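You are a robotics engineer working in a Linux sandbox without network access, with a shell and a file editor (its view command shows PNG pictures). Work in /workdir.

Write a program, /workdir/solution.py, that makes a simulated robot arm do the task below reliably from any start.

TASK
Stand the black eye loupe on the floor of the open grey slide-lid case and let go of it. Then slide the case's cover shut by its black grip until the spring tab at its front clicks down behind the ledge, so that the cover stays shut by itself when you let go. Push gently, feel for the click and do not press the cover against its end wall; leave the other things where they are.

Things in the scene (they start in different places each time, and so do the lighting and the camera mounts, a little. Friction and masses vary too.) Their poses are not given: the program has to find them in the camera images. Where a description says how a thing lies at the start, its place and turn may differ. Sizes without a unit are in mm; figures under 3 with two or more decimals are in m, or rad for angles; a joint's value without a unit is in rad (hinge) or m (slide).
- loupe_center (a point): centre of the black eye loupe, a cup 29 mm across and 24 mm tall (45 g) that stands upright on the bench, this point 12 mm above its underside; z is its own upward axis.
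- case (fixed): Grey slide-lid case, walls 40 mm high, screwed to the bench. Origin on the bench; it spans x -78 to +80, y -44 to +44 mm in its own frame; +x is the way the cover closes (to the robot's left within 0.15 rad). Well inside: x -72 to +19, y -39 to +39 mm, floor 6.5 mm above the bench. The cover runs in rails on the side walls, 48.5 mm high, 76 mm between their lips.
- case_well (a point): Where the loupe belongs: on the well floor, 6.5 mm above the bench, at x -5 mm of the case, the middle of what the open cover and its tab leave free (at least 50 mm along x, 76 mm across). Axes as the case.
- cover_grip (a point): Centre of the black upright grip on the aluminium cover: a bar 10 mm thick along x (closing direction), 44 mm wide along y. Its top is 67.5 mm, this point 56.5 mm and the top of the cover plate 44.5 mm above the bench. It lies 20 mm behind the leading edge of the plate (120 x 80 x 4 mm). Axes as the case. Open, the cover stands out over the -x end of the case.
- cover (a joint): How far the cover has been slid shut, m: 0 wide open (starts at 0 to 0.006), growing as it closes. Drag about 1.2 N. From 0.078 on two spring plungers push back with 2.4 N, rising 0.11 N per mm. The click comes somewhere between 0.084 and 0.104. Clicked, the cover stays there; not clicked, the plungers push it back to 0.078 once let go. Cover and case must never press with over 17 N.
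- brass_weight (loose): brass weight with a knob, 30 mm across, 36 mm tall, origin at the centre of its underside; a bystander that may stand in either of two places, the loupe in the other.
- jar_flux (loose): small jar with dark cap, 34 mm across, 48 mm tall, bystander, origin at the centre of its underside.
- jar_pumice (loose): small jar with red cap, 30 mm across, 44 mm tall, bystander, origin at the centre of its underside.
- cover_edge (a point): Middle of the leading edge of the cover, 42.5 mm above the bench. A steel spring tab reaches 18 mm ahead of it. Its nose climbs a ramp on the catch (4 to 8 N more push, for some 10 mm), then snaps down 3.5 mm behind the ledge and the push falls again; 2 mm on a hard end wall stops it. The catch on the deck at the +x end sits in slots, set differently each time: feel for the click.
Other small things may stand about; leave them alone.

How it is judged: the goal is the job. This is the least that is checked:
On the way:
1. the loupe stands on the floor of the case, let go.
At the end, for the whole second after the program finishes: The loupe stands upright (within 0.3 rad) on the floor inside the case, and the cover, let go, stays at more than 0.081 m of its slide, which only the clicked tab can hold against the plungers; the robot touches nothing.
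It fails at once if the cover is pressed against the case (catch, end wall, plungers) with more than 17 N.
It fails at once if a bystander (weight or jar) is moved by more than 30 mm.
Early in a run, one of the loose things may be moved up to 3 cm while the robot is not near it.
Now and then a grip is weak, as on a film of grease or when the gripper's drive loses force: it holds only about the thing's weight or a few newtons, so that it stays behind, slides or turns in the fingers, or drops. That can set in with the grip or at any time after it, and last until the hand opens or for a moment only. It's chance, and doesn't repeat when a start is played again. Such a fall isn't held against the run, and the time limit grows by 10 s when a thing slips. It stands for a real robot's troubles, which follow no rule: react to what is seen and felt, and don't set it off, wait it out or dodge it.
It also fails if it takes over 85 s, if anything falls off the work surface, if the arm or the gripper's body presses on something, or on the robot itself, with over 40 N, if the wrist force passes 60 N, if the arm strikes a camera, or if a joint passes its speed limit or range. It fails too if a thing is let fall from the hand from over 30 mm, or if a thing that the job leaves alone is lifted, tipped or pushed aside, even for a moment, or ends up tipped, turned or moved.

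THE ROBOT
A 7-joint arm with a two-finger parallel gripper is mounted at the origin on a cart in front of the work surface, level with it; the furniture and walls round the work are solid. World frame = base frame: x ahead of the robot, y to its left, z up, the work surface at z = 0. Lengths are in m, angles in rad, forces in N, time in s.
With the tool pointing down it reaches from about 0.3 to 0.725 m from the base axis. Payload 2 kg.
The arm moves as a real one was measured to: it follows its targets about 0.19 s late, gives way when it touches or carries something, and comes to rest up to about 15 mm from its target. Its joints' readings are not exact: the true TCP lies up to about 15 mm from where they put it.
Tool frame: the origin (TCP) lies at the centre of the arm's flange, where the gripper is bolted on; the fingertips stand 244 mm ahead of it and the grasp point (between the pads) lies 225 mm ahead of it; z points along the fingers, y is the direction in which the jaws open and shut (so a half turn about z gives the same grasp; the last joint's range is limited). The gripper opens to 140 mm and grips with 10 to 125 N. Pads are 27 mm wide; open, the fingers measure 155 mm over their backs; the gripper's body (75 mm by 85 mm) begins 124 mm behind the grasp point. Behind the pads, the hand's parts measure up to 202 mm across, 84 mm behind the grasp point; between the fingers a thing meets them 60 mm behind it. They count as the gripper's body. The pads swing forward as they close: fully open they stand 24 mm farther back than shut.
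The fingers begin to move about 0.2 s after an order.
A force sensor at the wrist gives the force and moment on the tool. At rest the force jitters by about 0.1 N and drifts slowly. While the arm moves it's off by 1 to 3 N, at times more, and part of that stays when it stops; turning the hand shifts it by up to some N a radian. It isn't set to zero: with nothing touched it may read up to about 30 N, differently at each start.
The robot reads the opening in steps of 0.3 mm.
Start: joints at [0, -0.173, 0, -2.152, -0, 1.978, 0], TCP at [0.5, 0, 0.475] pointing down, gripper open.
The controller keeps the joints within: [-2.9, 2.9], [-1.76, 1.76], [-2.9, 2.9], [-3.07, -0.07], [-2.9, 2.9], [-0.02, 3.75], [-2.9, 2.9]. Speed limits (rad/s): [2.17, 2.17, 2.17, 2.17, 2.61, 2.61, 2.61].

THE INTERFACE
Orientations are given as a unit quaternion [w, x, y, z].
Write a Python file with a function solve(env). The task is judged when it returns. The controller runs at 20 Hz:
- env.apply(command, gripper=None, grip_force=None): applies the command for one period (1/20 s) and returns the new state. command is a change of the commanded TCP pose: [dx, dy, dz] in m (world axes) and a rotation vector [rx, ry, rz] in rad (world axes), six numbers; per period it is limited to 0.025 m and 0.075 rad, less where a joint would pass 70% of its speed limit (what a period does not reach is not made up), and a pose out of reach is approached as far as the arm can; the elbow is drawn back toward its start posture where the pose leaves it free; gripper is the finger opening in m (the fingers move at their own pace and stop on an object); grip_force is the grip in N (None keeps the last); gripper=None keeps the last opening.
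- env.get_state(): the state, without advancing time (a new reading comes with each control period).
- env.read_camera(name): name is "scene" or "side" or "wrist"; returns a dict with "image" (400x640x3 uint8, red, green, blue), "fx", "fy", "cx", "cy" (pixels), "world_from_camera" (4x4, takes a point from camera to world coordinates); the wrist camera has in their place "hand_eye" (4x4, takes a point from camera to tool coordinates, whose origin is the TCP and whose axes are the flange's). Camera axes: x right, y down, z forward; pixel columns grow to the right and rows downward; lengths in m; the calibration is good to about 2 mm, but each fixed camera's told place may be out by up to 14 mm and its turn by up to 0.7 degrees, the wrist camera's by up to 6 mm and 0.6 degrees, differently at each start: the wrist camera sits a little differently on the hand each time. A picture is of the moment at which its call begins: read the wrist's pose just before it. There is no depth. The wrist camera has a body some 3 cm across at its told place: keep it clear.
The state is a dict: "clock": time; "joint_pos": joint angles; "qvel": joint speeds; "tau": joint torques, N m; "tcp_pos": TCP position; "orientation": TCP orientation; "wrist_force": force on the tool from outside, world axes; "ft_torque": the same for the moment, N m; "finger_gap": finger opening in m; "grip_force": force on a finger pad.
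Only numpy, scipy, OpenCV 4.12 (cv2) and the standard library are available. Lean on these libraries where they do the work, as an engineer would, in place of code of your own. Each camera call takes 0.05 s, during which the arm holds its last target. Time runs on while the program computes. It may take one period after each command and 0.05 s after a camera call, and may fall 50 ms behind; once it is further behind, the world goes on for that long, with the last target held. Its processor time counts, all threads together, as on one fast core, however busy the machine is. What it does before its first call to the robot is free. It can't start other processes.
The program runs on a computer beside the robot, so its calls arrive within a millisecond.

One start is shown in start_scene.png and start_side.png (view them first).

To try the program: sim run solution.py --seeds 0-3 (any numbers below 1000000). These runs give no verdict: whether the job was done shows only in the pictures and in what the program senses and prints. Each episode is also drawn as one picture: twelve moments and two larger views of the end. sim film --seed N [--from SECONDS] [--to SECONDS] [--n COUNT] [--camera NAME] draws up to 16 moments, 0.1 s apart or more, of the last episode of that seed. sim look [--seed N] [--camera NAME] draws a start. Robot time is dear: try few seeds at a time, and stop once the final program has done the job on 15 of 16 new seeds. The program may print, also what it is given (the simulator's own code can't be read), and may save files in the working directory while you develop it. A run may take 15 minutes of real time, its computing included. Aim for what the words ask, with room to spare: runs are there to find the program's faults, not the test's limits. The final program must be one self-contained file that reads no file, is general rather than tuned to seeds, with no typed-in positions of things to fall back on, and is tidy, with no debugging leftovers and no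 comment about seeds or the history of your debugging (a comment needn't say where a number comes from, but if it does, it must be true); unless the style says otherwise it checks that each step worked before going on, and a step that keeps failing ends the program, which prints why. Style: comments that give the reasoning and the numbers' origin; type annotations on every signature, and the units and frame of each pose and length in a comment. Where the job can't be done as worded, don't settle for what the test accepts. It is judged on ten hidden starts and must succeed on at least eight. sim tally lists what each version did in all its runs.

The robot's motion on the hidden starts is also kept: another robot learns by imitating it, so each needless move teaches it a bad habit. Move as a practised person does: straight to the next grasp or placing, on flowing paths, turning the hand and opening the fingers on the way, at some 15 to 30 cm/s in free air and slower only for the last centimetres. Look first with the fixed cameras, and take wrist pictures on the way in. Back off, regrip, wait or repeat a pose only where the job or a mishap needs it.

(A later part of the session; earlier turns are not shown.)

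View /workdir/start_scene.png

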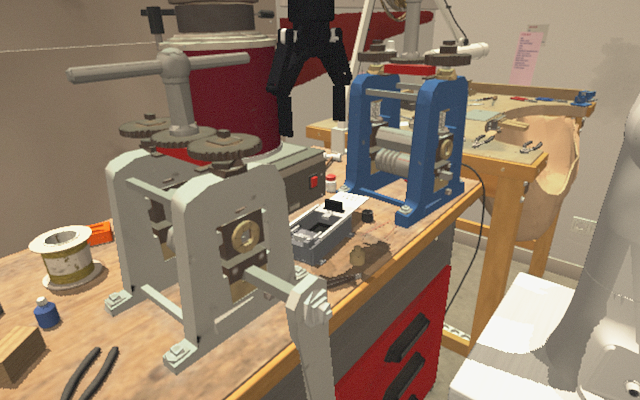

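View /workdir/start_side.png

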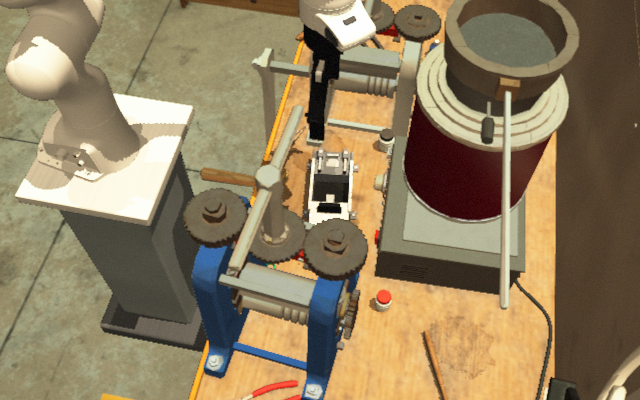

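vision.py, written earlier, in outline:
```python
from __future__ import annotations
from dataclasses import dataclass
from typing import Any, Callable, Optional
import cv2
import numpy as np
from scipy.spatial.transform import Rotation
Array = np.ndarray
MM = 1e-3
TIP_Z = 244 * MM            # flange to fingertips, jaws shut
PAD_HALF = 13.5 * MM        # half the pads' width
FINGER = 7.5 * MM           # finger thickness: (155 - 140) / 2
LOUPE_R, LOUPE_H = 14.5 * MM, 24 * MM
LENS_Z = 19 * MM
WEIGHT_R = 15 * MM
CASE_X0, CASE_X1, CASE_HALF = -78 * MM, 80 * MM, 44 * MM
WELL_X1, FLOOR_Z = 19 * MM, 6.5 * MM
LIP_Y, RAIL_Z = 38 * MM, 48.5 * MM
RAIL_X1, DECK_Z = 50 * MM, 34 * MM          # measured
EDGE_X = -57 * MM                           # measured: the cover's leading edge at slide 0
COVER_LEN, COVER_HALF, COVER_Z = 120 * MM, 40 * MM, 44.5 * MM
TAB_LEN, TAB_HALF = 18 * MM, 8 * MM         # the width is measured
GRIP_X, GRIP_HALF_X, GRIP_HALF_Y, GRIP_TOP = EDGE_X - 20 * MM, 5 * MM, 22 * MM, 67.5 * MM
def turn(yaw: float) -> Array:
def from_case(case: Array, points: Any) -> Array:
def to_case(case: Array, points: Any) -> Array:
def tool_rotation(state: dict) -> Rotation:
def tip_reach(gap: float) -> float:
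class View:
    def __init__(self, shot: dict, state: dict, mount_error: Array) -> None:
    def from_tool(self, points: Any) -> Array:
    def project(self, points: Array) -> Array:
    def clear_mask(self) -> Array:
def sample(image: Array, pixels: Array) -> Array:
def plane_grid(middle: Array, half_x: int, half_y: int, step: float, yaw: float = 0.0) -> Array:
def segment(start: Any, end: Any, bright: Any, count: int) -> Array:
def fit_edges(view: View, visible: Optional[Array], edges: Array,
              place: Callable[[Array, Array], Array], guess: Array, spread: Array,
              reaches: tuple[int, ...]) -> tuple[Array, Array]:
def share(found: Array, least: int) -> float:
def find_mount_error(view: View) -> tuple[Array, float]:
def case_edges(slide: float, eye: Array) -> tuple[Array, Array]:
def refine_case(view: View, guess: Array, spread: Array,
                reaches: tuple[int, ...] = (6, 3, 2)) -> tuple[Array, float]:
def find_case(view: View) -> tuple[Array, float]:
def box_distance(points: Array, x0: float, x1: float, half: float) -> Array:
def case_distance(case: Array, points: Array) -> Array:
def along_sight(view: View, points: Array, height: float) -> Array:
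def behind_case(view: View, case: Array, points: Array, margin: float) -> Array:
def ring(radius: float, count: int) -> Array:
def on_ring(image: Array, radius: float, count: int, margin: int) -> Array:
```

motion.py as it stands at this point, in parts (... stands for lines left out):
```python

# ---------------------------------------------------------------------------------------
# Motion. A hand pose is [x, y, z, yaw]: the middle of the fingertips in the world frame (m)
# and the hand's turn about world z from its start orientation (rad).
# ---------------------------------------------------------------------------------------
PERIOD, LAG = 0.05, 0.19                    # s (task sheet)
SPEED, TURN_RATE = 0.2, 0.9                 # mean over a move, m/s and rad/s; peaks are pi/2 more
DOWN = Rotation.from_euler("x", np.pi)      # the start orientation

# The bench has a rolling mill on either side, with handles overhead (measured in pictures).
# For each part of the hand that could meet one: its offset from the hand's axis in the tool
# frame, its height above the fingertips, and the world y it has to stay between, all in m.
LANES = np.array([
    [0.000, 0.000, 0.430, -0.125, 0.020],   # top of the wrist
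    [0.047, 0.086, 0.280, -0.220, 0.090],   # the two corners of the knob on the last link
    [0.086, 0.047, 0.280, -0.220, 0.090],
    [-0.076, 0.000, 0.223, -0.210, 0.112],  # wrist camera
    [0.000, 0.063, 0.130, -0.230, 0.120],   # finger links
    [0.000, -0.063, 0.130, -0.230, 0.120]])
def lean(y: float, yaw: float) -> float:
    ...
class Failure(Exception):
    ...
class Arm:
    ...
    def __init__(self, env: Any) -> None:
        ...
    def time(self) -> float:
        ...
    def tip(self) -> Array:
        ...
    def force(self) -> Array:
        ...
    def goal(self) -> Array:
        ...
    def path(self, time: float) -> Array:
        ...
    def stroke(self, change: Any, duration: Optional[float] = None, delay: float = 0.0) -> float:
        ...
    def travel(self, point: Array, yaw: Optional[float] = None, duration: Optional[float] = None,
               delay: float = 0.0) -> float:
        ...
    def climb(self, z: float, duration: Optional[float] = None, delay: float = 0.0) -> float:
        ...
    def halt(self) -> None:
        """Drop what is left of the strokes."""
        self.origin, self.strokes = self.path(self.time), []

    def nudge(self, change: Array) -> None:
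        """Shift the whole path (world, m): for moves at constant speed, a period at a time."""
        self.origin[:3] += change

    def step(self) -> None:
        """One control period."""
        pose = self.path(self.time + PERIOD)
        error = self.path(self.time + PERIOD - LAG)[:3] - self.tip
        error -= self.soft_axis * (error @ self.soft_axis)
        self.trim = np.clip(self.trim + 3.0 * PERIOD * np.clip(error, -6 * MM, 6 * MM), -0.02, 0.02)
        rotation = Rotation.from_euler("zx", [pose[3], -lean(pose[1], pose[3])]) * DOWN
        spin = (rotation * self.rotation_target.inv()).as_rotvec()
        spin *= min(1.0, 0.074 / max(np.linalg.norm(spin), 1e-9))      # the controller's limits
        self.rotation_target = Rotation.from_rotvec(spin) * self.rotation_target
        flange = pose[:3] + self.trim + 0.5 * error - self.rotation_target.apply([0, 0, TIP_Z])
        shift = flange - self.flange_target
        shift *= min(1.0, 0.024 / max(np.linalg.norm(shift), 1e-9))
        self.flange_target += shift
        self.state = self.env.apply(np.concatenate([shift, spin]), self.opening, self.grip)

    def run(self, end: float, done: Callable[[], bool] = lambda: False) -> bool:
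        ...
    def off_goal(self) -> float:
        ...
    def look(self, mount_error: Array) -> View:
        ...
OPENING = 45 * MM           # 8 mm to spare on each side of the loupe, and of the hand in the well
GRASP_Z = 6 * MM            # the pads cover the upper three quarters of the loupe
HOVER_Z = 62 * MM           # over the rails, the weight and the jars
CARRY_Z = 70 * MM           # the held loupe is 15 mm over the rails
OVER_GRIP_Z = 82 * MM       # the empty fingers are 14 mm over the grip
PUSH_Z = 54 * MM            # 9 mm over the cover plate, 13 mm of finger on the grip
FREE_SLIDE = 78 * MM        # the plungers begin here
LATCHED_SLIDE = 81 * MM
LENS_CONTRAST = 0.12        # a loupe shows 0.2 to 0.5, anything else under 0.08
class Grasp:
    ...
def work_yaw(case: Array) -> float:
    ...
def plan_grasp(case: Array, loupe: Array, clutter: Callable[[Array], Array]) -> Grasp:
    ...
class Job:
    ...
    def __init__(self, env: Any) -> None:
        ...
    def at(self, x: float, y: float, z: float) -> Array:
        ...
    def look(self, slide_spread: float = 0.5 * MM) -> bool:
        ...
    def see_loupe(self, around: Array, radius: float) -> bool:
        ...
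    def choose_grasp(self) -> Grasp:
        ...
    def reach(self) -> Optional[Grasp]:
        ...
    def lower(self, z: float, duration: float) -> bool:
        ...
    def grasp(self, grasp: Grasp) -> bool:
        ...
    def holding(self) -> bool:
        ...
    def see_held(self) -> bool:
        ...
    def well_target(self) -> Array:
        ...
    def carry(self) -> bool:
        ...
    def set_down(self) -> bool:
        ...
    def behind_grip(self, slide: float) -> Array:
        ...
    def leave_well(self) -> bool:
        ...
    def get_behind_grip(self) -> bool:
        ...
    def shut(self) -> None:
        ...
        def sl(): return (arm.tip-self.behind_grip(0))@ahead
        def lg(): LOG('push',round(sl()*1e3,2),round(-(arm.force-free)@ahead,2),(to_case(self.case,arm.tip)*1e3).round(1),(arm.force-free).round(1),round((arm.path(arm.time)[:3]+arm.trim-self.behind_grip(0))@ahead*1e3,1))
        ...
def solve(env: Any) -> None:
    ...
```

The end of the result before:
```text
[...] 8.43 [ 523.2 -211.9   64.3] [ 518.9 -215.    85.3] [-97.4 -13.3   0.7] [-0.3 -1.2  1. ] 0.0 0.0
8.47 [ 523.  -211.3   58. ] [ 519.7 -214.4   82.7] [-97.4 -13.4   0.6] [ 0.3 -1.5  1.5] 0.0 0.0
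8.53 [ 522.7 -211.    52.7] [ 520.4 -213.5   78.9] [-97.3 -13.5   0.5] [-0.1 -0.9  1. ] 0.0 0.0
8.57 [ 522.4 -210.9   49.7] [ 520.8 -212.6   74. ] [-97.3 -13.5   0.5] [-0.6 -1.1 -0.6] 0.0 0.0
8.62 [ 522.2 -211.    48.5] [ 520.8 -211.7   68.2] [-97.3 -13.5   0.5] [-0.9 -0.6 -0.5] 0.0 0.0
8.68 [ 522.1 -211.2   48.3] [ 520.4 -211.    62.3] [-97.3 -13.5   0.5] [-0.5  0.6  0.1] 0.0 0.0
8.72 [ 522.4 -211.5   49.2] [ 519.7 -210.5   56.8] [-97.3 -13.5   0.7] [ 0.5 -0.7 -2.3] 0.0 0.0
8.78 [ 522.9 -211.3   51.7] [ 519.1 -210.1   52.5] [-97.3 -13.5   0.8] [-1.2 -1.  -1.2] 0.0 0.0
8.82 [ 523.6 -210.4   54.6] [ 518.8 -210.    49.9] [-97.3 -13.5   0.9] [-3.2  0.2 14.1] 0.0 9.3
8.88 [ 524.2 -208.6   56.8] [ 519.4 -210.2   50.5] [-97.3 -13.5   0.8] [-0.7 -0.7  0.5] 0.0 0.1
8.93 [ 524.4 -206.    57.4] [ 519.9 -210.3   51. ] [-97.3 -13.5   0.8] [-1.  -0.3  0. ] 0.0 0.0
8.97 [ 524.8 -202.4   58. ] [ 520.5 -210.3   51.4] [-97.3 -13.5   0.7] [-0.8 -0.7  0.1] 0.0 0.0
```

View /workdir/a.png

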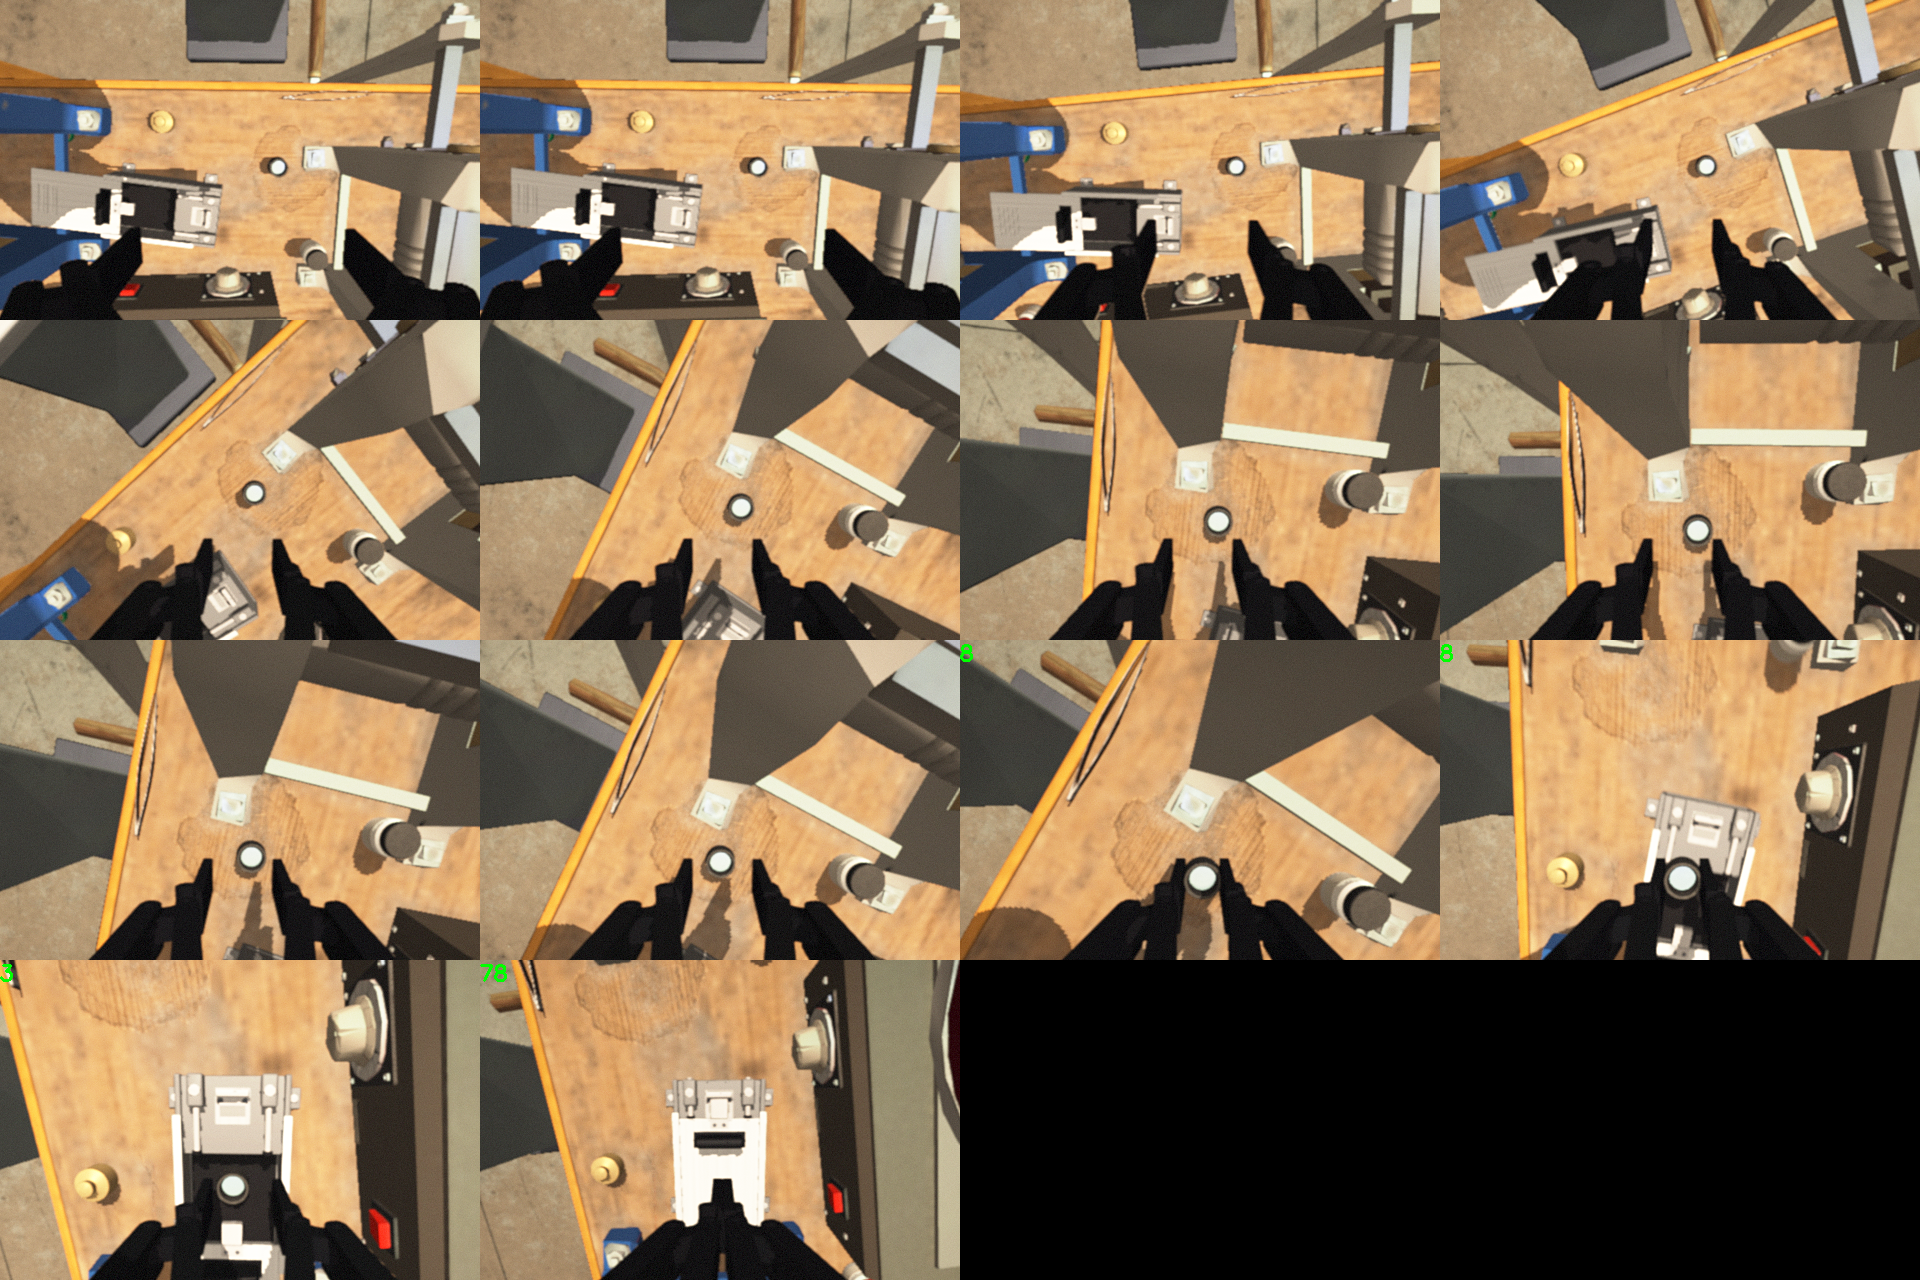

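```bash
cd /workdir; cat > ident.py <<'E'
import pickle,sys,numpy as np
from scipy.spatial.transform import Rotation as R
np.set_printoptions(precision=3,suppress=True,linewidth=200)
A=[0,0,0,.0825,-.0825,0,.088];Dd=[.333,0,.316,0,.384,0,.107];AL=np.array([0,-1,1,1,-1,1,1])*np.pi/2
def fk(q):
    T=np.eye(4);Z=[];O=[]
    for a,d,al,t in zip(A,Dd,AL,q):
        ca,sa,c,s=np.cos(al),np.sin(al),np.cos(t),np.sin(t)
        T=T@np.array([[c,-s,0,a],[s*ca,c*ca,-sa,-d*sa],[s*sa,c*sa,ca,d*ca],[0,0,0,1]]);Z.append(T[:3,2]);O.append(T[:3,3])
    Z=np.array(Z);O=np.array(O);return T,np.vstack([np.cross(Z,T[:3,3]-O).T,Z.T])
def load(tag):
    log,pics,L=pickle.load(open(f'data/run_{tag}.pkl','rb'));s0=pics[0][1]
    p=s0['tcp_pos'].copy();r=R.from_quat(np.roll(s0['orientation'],-1));qd=s0['joint_pos'].copy();q0=qd.copy();out=[]
    for st,c,g in log:
        p=p+c[:3];r=R.from_rotvec(c[3:])*r
        for _ in range(3):
            T,J=fk(qd);e=np.r_[p-T[:3,3],(r*R.from_matrix(T[:3,:3]).inv()).as_rotvec()];Ji=np.linalg.pinv(J)
            qd=qd+Ji@e+(np.eye(7)-Ji@J)@(q0-qd)*.05
        out.append((st['clock'],qd.copy(),st['joint_pos'],st['qvel'],st['tau'],st['wrist_force']-s0['wrist_force']))
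    print(fk(s0['joint_pos'])[0][:3,3],s0['tcp_pos'])
    return [np.array(x) for x in zip(*out)]
if __name__=='__main__':
    import cv2
    t,qd,q,v,tau,f=load(sys.argv[1])
    im=np.full((7*220,1800,3),255,np.uint8)
    def pl(x,y,c): cv2.polylines(im,[np.c_[x,y].astype(np.int32)],False,c,1,cv2.LINE_AA)
    for j in range(7):
        y0=110+220*j;pl([0,1800],[y0,y0],(200,200,200));pl([1450,1450],[y0-100,y0+100],(200,200,200))
        e=np.interp(t-.08,t,qd[:,j])-q[:,j]
        pl(t*70,y0-e*2000,(0,0,255));pl(t*70,y0-v[:,j]*300,(255,0,0));pl(1450+v[:,j]*900,y0-e*2000,(0,0,0))
    cv2.imwrite('a.png',im)
E
python3 ident.py b33deb68
```

View /workdir/a.png

```text
[0.5   0.    0.476] [0.5   0.    0.476]
```

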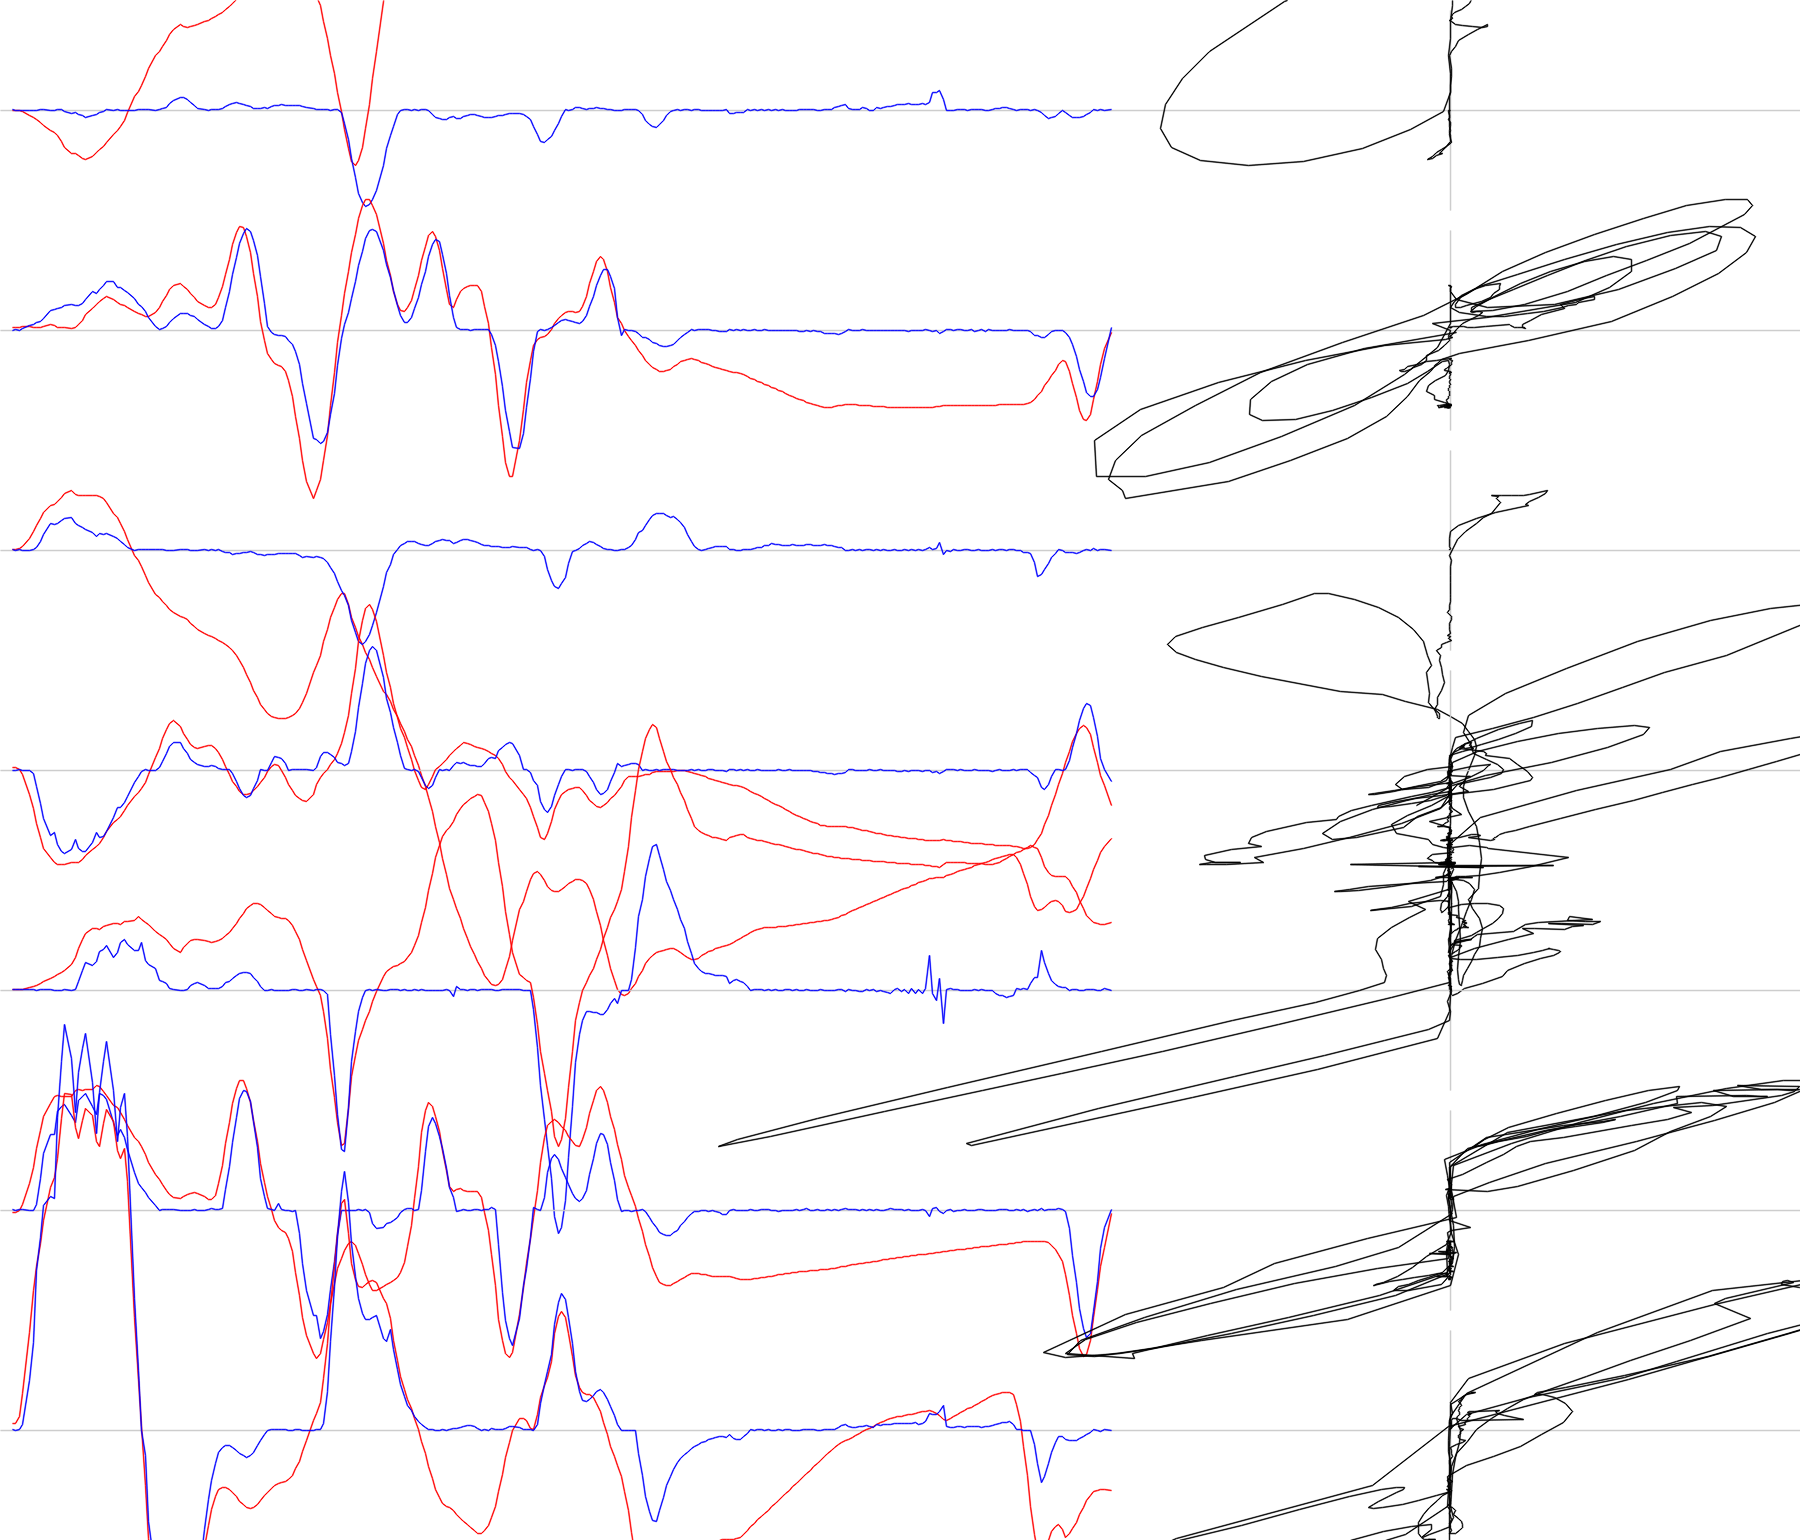

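```bash
cd /workdir; which gcc cc; cat > model.py <<'E'
import pickle,sys,numpy as np
from scipy.spatial.transform import Rotation as R
from ident import A,Dd,AL
MS=[4.97,.647,3.23,3.59,1.23,1.67,1.9];COM=[[0,0,-.05],[0,-.03,0],[.027,.039,-.066],[-.053,.104,.027],[-.012,.041,-.038],[.06,-.014,-.01],[0,0,.04]]
INE=[.02,.01,.02,.02,.015,.004,.006]
def kin(q):
    T=np.eye(4);Z=[];O=[];C=[]
    for a,d,al,t,cm in zip(A,Dd,AL,q,COM):
        ca,sa,c,s=np.cos(al),np.sin(al),np.cos(t),np.sin(t)
        T=T@np.array([[c,-s,0,a],[s*ca,c*ca,-sa,-d*sa],[s*sa,c*sa,ca,d*ca],[0,0,0,1]]);Z.append(T[:3,2]);O.append(T[:3,3]);C.append(T[:3,:3]@cm+T[:3,3])
    Z=np.array(Z);O=np.array(O);C=np.array(C)
    return T,np.vstack([np.cross(Z,T[:3,3]-O).T,Z.T]),Z,O,C
TRI=np.tril(np.ones((7,7)))
def mass(Z,O,C):
    Jv=np.cross(Z[None],C[:,None]-O[None])*TRI[:,:,None];Jw=Z[None]*TRI[:,:,None]
    return np.einsum('l,lik,ljk->ij',MS,Jv,Jv)+np.einsum('l,lik,ljk->ij',INE,Jw,Jw)
P0=np.array([40,30,50,25,35,25,10, 4,6,5,5,3,2,1, .6,.9,.6,.8,.8,.6,.3, 400,15,37,2, .1,.05,.05],float)
class Sim:
    def __init__(s,P,q):
        s.P=P;s.q=q.copy();s.v=np.zeros(7);s.qd=q.copy();s.q0=q.copy();s.t=0.;T=kin(q)[0];s.p=T[:3,3].copy();s.r=R.from_matrix(T[:3,:3]);s.h=[(-1,q.copy())];s.fr=np.zeros(7);s.ext=None;s.F=np.zeros(3);s.dt=.01
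    def cmd(s,c):
        s.p=s.p+c[:3];s.r=R.from_rotvec(c[3:])*s.r
        for k in range(2):
            T,J=kin(s.qd)[:2];E=s.r.as_matrix()@T[:3,:3].T;e=np.r_[s.p-T[:3,3],(E[2,1]-E[1,2])/2,(E[0,2]-E[2,0])/2,(E[1,0]-E[0,1])/2];Ji=np.linalg.pinv(J)
            s.qd=s.qd+Ji@e+(k==0)*(np.eye(7)-Ji@J)@(s.q0-s.qd)*s.P[27]
        s.h=s.h[-6:]+[(s.t,s.qd.copy())]
    def run(s,t1):
        P=s.P;T,J,Z,O,C=kin(s.q);M=mass(Z,O,C)+P[25]*np.eye(7)
        K=np.diag(P[:7])+J.T*np.repeat(P[21:23],3)@J;D=np.diag(P[7:14])+J.T*np.repeat(P[23:25],3)@J;f=P[14:21]
        n=max(1,round((t1-s.t)/s.dt));dt=(t1-s.t)/n;Ai=np.linalg.inv(M+dt*D);dg=np.diag(Ai)
        tip=T[:3,3]+.244*T[:3,2];Jt=np.cross(Z,tip-O).T;qa=s.q.copy()
        for _ in range(n):
            qd=s.h[0][1]
            for (_,a),(tb,b) in zip(s.h,s.h[1:]): qd=qd+(b-a)*min(max((s.t+dt-tb-P[26])/dt,0),1)
            if s.ext: s.F=s.ext(tip+Jt@(s.q-qa),Jt@s.v,dt)
            v=Ai@(M@s.v+dt*(K@(qd-s.q)+Jt.T@s.F+s.fr))
            for it in range(2):
                for j in range(7):
                    nf=min(max(s.fr[j]-(v[j]+.002*s.fr[j]/f[j])/(dg[j]*dt+.002/f[j]),-f[j]),f[j]);v=v+Ai[:,j]*dt*(nf-s.fr[j]);s.fr[j]=nf
            s.v=v;s.q=s.q+dt*v;s.t+=dt
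def loadrun(tag,tmax):
    log,pics,L=pickle.load(open(f'data/run_{tag}.pkl','rb'));return pics[0][1],[x for x in log if x[0]['clock']<tmax]
def replay(P,s0,log):
    s=Sim(P,s0['joint_pos']);out=[]
    for st,c,g in log:
        if st['clock']-.05>s.t+1e-3: s.run(st['clock']-.05)
        s.cmd(c);s.run(st['clock']);T=kin(s.q)[0];m=R.from_quat(np.roll(st['orientation'],-1))
        out.append(np.r_[(T[:3,3]+.244*T[:3,2]-st['tcp_pos']-m.apply([0,0,.244]))*1e3,(s.q-st['joint_pos'])*100])
    return np.array(out)
RUNS=[loadrun('b33deb68',8.8)]
def res(x):
    P=P0*np.exp(x);return np.r_[np.concatenate([replay(P,*r).ravel() for r in RUNS]),x*3]
if __name__=='__main__':
    from multiprocessing import Pool
    np.set_printoptions(precision=2,suppress=True,linewidth=200)
    x=np.zeros(len(P0));r=res(x);lam=10
    with Pool(4) as p:
        for it in range(14):
            Jm=(np.array(p.map(res,[x+.03*e for e in np.eye(len(x))]))-r).T/.03
            c=[x-np.linalg.solve(Jm.T@Jm+l*np.eye(len(x)),Jm.T@r) for l in (1,30,300,3000)];rs=p.map(res,c);k=np.argmin([a@a for a in rs])
            if rs[k]@rs[k]>r@r: break
            x,r=c[k],rs[k]
    P=P0*np.exp(x);print(P,np.sqrt((replay(P0,*RUNS[0])**2).mean(0)),np.sqrt((replay(P,*RUNS[0])**2).mean(0)),sep='\n');np.save('P.npy',P)
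E
export OMP_NUM_THREADS=1; time python3 model.py
```

```text
[  3.25  23.53   9.25  35.53  37.77  33.76  13.02   1.91   8.74   0.81   7.31   3.21   2.41   1.01   1.16   0.27   1.43   0.84   0.36   1.2    0.57 508.48  25.26  47.99   3.71   0.02   0.1    0.01]
[1.98 5.29 4.57 9.47 1.09 9.62 0.89 2.2  1.37 2.98]
[1.07 1.17 1.67 1.91 0.61 2.07 0.38 0.95 0.28 0.6 ]
which: no gcc in (/usr/local/sbin:/usr/local/bin:/usr/sbin:/usr/bin:/sbin:/bin)
which: no cc in (/usr/local/sbin:/usr/local/bin:/usr/sbin:/usr/bin:/sbin:/bin)

real	0m31.158s
user	1m49.478s
sys	0m0.136s
```

```bash
cd /workdir; cat > tune.py <<'E'
from model import *
import vision
exec(open('vision.py').read()+open('motion.py').read())
P=np.load('P.npy');q0=RUNS[0][0]['joint_pos']
def scen(k):
    if k==0: return [(0,1.7,[-.02,.06,-.165,-1.3]),(1.8,.7,[0,0,-.056,0]),(3.,.7,[0,0,.064,0]),(3.45,1.,[.05,-.16,0,-.3]),(4.7,.7,[0,0,-.054,0]),(6.1,.65,[0,0,.068,0]),(6.6,.7,[-.01,-.095,0,0]),(7.4,.45,[0,0,-.028,0]),(8.,1.1,[.01,.07,0,0])]
    return [(0,1.7,[-.06,-.15,-.165,-1.5]),(1.8,.7,[0,0,-.056,0]),(3.,.7,[0,0,.08,0]),(3.45,1.,[.1,.14,0,0]),(4.7,.7,[0,0,-.07,0]),(6.1,.65,[0,0,.068,0]),(6.6,.7,[.01,-.095,0,0]),(7.4,.45,[0,0,-.028,0]),(8.,1.1,[-.01,.07,0,0])]
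names='kp ki fx fy fz fxz vx vy vz vxz ax ay az axz'.split()
X0=np.array([.5,1.5,.003,.003,.004,0,0,0,.03,0,.005,.005,.01,0]);SC=np.array([.3,1,.003,.003,.003,.003,.04,.04,.04,.04,.01,.01,.01,.01])
def ep(x,k,fm,km=1):
    Pm=P.copy();Pm[14:21]*=fm;Pm[21]*=km;s=Sim(Pm,q0);T=kin(q0)[0];o=np.r_[T[:3,3]+.244*T[:3,2],0];S=scen(k)
    def path(t): return o+sum(np.array(c)*(1-np.cos(np.pi*min(max((t-a)/d,0),1)))/2 for a,d,c in S)
    trim=np.zeros(3);out=[];tip=o[:3];last=o[:3];lv=0
    def Mx(a): return np.array([[a[0],0,a[3]],[0,a[1],0],[0,0,a[2]]])
    for i in range(190):
        t=i*.05;p=path(t+.05);v=(path(t+.075)-path(t+.025))[:3]/.05;a=(path(t+.1)-2*p+path(t))[:3]/.0025
        e=path(t-.19+.05)[:3]-tip;trim+=x[1]*.05*np.clip(e,-.004,.004)
        c=p[:3]+trim+x[0]*e+Mx(x[2:6])@np.tanh(v/.02)+Mx(x[6:10])@v+Mx(x[10:14])@a
        r=Rotation.from_euler('zx',[p[3],-lean(p[1],p[3])])*DOWN
        s.cmd(np.r_[c-r.apply([0,0,.244])-s.p,(r*s.r.inv()).as_rotvec()]);s.run(t+.05);T=kin(s.q)[0];tip=T[:3,3]+.244*T[:3,2]
        ref=path(t+.1-.19)[:3];sp=np.abs(path(t+.15-.19)[:3]-ref)/.05
        out.append(np.r_[(tip-ref)*1e3/(1+sp/.04),(c-last-lv)*150]);lv=c-last;last=c
    return np.array(out)
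CASES=[(0,1,1),(1,1,1),(0,.65,1.2),(1,1.4,.85)]
def rs(z): return np.r_[np.concatenate([ep(X0+z*SC,*c).ravel() for c in CASES]),z*3]
if __name__=='__main__':
    from multiprocessing import Pool
    np.set_printoptions(precision=4,suppress=True,linewidth=200)
    x=np.zeros(len(X0));r=rs(x)
    with Pool(4) as p:
        for it in range(8):
            Jm=(np.array(p.map(rs,[x+.05*e for e in np.eye(len(x))]))-r).T/.05
            c=[x-np.linalg.solve(Jm.T@Jm+l*np.eye(len(x)),Jm.T@r) for l in (1,30,300,3000)];q=p.map(rs,c);k=np.argmin([a@a for a in q])
            if q[k]@q[k]>r@r: break
            x,r=c[k],q[k]
    X=X0+x*SC;print(dict(zip(names,X.round(4))))
    for XX in (np.r_[.5,3,np.zeros(12)],X):
        for c in CASES: o=ep(XX,*c)[:,:3];print(c,np.sqrt((o**2).mean(0)),np.abs(o[36:]).max(0))
E
export OMP_NUM_THREADS=1; time python3 tune.py
```

```text
{'kp': np.float64(0.9327), 'ki': np.float64(1.7379), 'fx': np.float64(0.0014), 'fy': np.float64(0.0022), 'fz': np.float64(-0.0013), 'fxz': np.float64(-0.0036), 'vx': np.float64(0.0714), 'vy': np.float64(0.0342), 'vz': np.float64(0.1213), 'vxz': np.float64(-0.0058), 'ax': np.float64(0.0101), 'ay': np.float64(0.0032), 'az': np.float64(0.0029), 'axz': np.float64(0.0047)}
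(0, 1, 1) [2.5997 1.7023 3.0105] [5.9369 4.673  8.9173]
(1, 1, 1) [2.6433 2.2559 3.1506] [ 6.476   9.5886 10.1144]
(0, 0.65, 1.2) [2.036  1.292  2.5677] [4.9732 3.9466 8.787 ]
(1, 1.4, 0.85) [3.1117 3.0647 3.4036] [ 7.246  11.5127  9.4147]
(0, 1, 1) [1.4884 0.8534 0.8106] [3.913  2.5239 2.284 ]
(1, 1, 1) [1.216  0.9268 0.8769] [4.0697 2.9912 2.8005]
(0, 0.65, 1.2) [1.0733 0.9282 1.0288] [2.8492 4.5637 2.939 ]
(1, 1.4, 0.85) [1.8626 1.3703 1.1103] [5.0778 4.2554 4.4731]

real	1m35.127s
user	5m22.845s
sys	0m0.203s
```

```bash
cd /workdir; python3 - <<'E'
s=open('motion.py').read()
a=s.index("    def step(self)");b=s.index("        rotation = Rotation.from_euler(\"zx\"")
s=s[:a]+'''    def step(self) -> None:
        """One control period."""
        pose = self.path(self.time + PERIOD)
        velocity = (self.path(self.time + 1.5 * PERIOD) - self.path(self.time + 0.5 * PERIOD))[:3] / PERIOD
        error = self.path(self.time + PERIOD - LAG)[:3] - self.tip
        self.trim += 1.7 * PERIOD * np.clip(error - self.soft_axis * (error @ self.soft_axis), -4 * MM, 4 * MM)
        self.trim = np.clip(self.trim, -0.02, 0.02)
        tips = pose[:3] + self.trim + 0.8 * error + LEAD * velocity + FRICTION @ np.tanh(velocity / 0.02)
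'''+s[b:]
s=s.replace("flange = pose[:3] + self.trim + 0.5 * error - self","flange = tips - self")
s=s.replace('''DOWN = Rot''','''# Fitted to recorded moves: each world axis lags by this much more (s), and joint friction holds
# the fingertips back by this much (m; columns: moving along x, y, z).
LEAD = np.array([0.07, 0.035, 0.11])
FRICTION = np.array([[1.5, 0.0, -3.5], [0.0, 2.0, 0.0], [0.0, 0.0, 0.0]]) * MM
DOWN = Rot''')
open('motion.py','w').write(s)
E
cat > pushsim.py <<'E'
from model import *
exec(open('vision.py').read()+open('motion.py').read())
P=np.load('P.npy');log=loadrun('b33deb68',20)[1]
q0=[l[0] for l in log if l[0]['clock']>9.4][0]['joint_pos']
class Fake:
    def __init__(s,snap,ramp,land,fm=1,seed=0):
        Pm=P.copy();Pm[14:21]*=fm;s.s=Sim(Pm,q0);s.s.dt=.002;s.s.ext=s.ext;s.rng=np.random.default_rng(seed);T=kin(q0)[0];s.y0=(T[:3,3]+.244*T[:3,2])[1]-.03;s.c=.03
        s.snap,s.ramp,s.land=snap,ramp,land;s.wall=0;s.H=[];s.cmax=0;s.st=None
    def fwd(s,c):
        d=(c-s.snap)*1e3;f=1.2+(2.4+110*(c-.078))*(c>.078)
        if -12<d<-5: f+=s.ramp*(.8+.2*(d+12)/7)
        elif -5<=d<0: f+=s.land
        return f
    def ext(s,tip,v,dt):
        x=tip[1]-s.y0
        while 15e3*(x-s.c)>s.fwd(s.c) and s.c<s.snap+.002: s.c+=1e-5
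        while s.c>(s.snap if s.cmax>s.snap else .078) and 15e3*(x-s.c)<1.2+110*(s.c-.078)-(s.land if s.c<s.snap else 0): s.c-=1e-5
        s.cmax=max(s.cmax,s.c);F=max(0,15e3*(x-s.c));F=max(0,F+60*v[1]*(F>0)*(s.c>=s.snap+.002));s.H=s.H[-19:]+[F]
        if s.c>=s.snap+.002: s.wall=max(s.wall,np.mean(s.H))
        return np.array([0,-F,0])
    def get_state(s):
        T=kin(s.s.q)[0];return dict(clock=s.s.t,tcp_pos=T[:3,3],orientation=np.roll(R.from_matrix(T[:3,:3]).as_quat(),1),wrist_force=s.s.F+s.rng.normal(0,.33,3),finger_gap=0)
    def apply(s,c,g,f): s.s.cmd(c);s.s.run(s.s.t+.05);return s.get_state()
def trial(snap,ramp,land,fm=1,verbose=False,back=1.,creep=.016,creep2=.01):
    e=Fake(snap,ramp,land,fm);arm=Arm(e);arm.origin[3]=-1.7;ahead=np.array([0,1.,0]);global lean
    l0=-(tool_rotation(arm.state)*DOWN).as_euler('zxy')[1];lean=lambda y,p:l0
    sl=lambda:arm.tip[1]-e.y0
    arm.stroke([0,.04,0,0],.8);arm.run(.65)
    arm.soft_axis=ahead;arm.stroke([0,0,0,0]);H=[];crest=None;why='none'
    while arm.time<8:
        arm.nudge(ahead*(creep if crest is None else creep2)*PERIOD);arm.step();x,f=sl(),-arm.force[1];H.append((x,f))
        if verbose: print(round(arm.time,2),round(x*1e3,1),round(f,1),crest)
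        if len(H)<8: continue
        X,F=np.array(H).T
        if crest is None:
            level=F[-5:-1].mean();v=(X[-1]-X[-2])/PERIOD
            if level>1.2+(2.4+110*(x-.078))*(x>.078)+1.5 and (level-f>1.6 or v>1.6*creep):
                crest=X[-2];peak=level;arm.nudge(-ahead*back*.005)
            if f>15.5: why='force';break
        else:
            if x>crest+.0058: why='travel';break
            if f>peak+.5: why='wall';break
    t=arm.time
    arm.stroke([0,-.025,0,0],.2);arm.run(arm.time+.6)
    print(f'snap {snap} ramp {ramp} land {land} fm {fm}: t={t:.2f} {why} crest err {0 if crest is None else (crest-snap+.005)*1e3:.1f} past snap {(e.cmax-snap)*1e3:.1f} wall {e.wall:.1f}')
if __name__=='__main__':
  for back in (0.6,1,1.6):
    print(back)
    for a in [(.1027,5.3,2.4),(.084,4,1.2),(.104,8,3.5),(.09,8,2),(.095,4,2,1.4),(.095,7,3,.6)]: trial(*a,back=back)
  trial(.1027,5.3,2.4,verbose=True)
E
export OMP_NUM_THREADS=1; time python3 pushsim.py
```

```text
0.6
snap 0.1027 ramp 5.3 land 2.4 fm 1: t=3.70 travel crest err 0.7 past snap 2.0 wall 13.4
snap 0.084 ramp 4 land 1.2 fm 1: t=2.25 travel crest err 0.3 past snap 2.0 wall 10.0
snap 0.104 ramp 8 land 3.5 fm 1: t=4.00 travel crest err 0.5 past snap 2.0 wall 18.0
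snap 0.09 ramp 8 land 2 fm 1: t=3.00 travel crest err 0.6 past snap 2.0 wall 18.2
snap 0.095 ramp 4 land 2 fm 1.4: t=3.15 travel crest err 0.8 past snap 2.0 wall 8.9
snap 0.095 ramp 7 land 3 fm 0.6: t=3.25 travel crest err 0.3 past snap 2.0 wall 14.6
1
snap 0.1027 ramp 5.3 land 2.4 fm 1: t=3.70 travel crest err 0.7 past snap 2.0 wall 12.5
snap 0.084 ramp 4 land 1.2 fm 1: t=2.25 travel crest err 0.3 past snap 2.0 wall 9.1
snap 0.104 ramp 8 land 3.5 fm 1: t=4.00 travel crest err 0.5 past snap 2.0 wall 17.4
snap 0.09 ramp 8 land 2 fm 1: t=3.00 travel crest err 0.6 past snap 2.0 wall 18.2
snap 0.095 ramp 4 land 2 fm 1.4: t=3.15 travel crest err 0.8 past snap 1.8 wall 0.0
snap 0.095 ramp 7 land 3 fm 0.6: t=3.25 travel crest err 0.3 past snap 2.0 wall 13.2
1.6
snap 0.1027 ramp 5.3 land 2.4 fm 1: t=3.70 travel crest err 0.7 past snap 2.0 wall 10.8
snap 0.084 ramp 4 land 1.2 fm 1: t=2.25 travel crest err 0.3 past snap 2.0 wall 7.5
snap 0.104 ramp 8 land 3.5 fm 1: t=4.00 travel crest err 0.5 past snap 2.0 wall 16.5
snap 0.09 ramp 8 land 2 fm 1: t=3.00 travel crest err 0.6 past snap 2.0 wall 18.2
snap 0.095 ramp 4 land 2 fm 1.4: t=3.15 travel crest err 0.8 past snap 1.3 wall 0.0
snap 0.095 ramp 7 land 3 fm 0.6: t=3.25 travel crest err 0.3 past snap 2.0 wall 11.1
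0.7 62.0 0.9 None
0.75 65.8 0.7 None
0.8 68.4 0.7 None
0.85 70.0 1.1 None
0.9 70.7 1.0 None
0.95 70.9 1.4 None
1.0 71.0 1.5 None
1.05 71.3 1.0 None
1.1 71.9 0.6 None
1.15 72.8 1.0 None
1.2 74.0 1.3 None
1.25 75.4 1.3 None
1.3 76.8 0.5 None
1.35 77.9 1.3 None
1.4 78.2 2.4 None
1.45 78.2 2.5 None
1.5 78.2 1.8 None
1.55 78.2 2.4 None
1.6 78.3 3.2 None
1.65 78.3 3.4 None
1.7 78.5 3.9 None
1.75 79.0 3.8 None
1.8 79.8 3.6 None
1.85 80.9 3.8 None
1.9 82.0 4.2 None
1.95 83.1 3.8 None
2.0 84.1 3.8 None
2.05 84.8 4.3 None
2.1 85.3 4.2 None
2.15 85.7 4.7 None
2.2 86.1 3.9 None
2.25 86.5 4.0 None
2.3 87.1 4.0 None
2.35 87.8 4.5 None
2.4 88.7 4.7 None
2.45 89.7 5.1 None
2.5 90.6 4.9 None
2.55 91.2 7.6 None
2.6 91.1 5.9 None
2.65 91.1 5.9 None
2.7 91.1 6.5 None
2.75 91.2 7.0 None
2.8 91.2 7.4 None
2.85 91.3 8.0 None
2.9 91.3 8.9 None
2.95 91.4 9.8 None
3.0 91.6 9.6 None
3.05 92.1 9.5 None
3.1 92.9 9.1 None
3.15 93.8 10.4 None
3.2 94.7 10.1 None
3.25 95.5 10.7 None
3.3 96.2 10.1 None
3.35 96.7 11.1 None
3.4 97.1 10.8 None
3.45 97.4 11.0 None
3.5 97.8 10.1 None
3.55 98.4 11.0 None
3.6 99.6 8.4 None
3.65 101.9 8.5 0.09835874579805694
3.7 104.4 6.1 0.09835874579805694
snap 0.1027 ramp 5.3 land 2.4 fm 1: t=3.70 travel crest err 0.7 past snap 2.0 wall 12.5

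real	0m7.216s
user	0m7.078s
sys	0m0.096s
```

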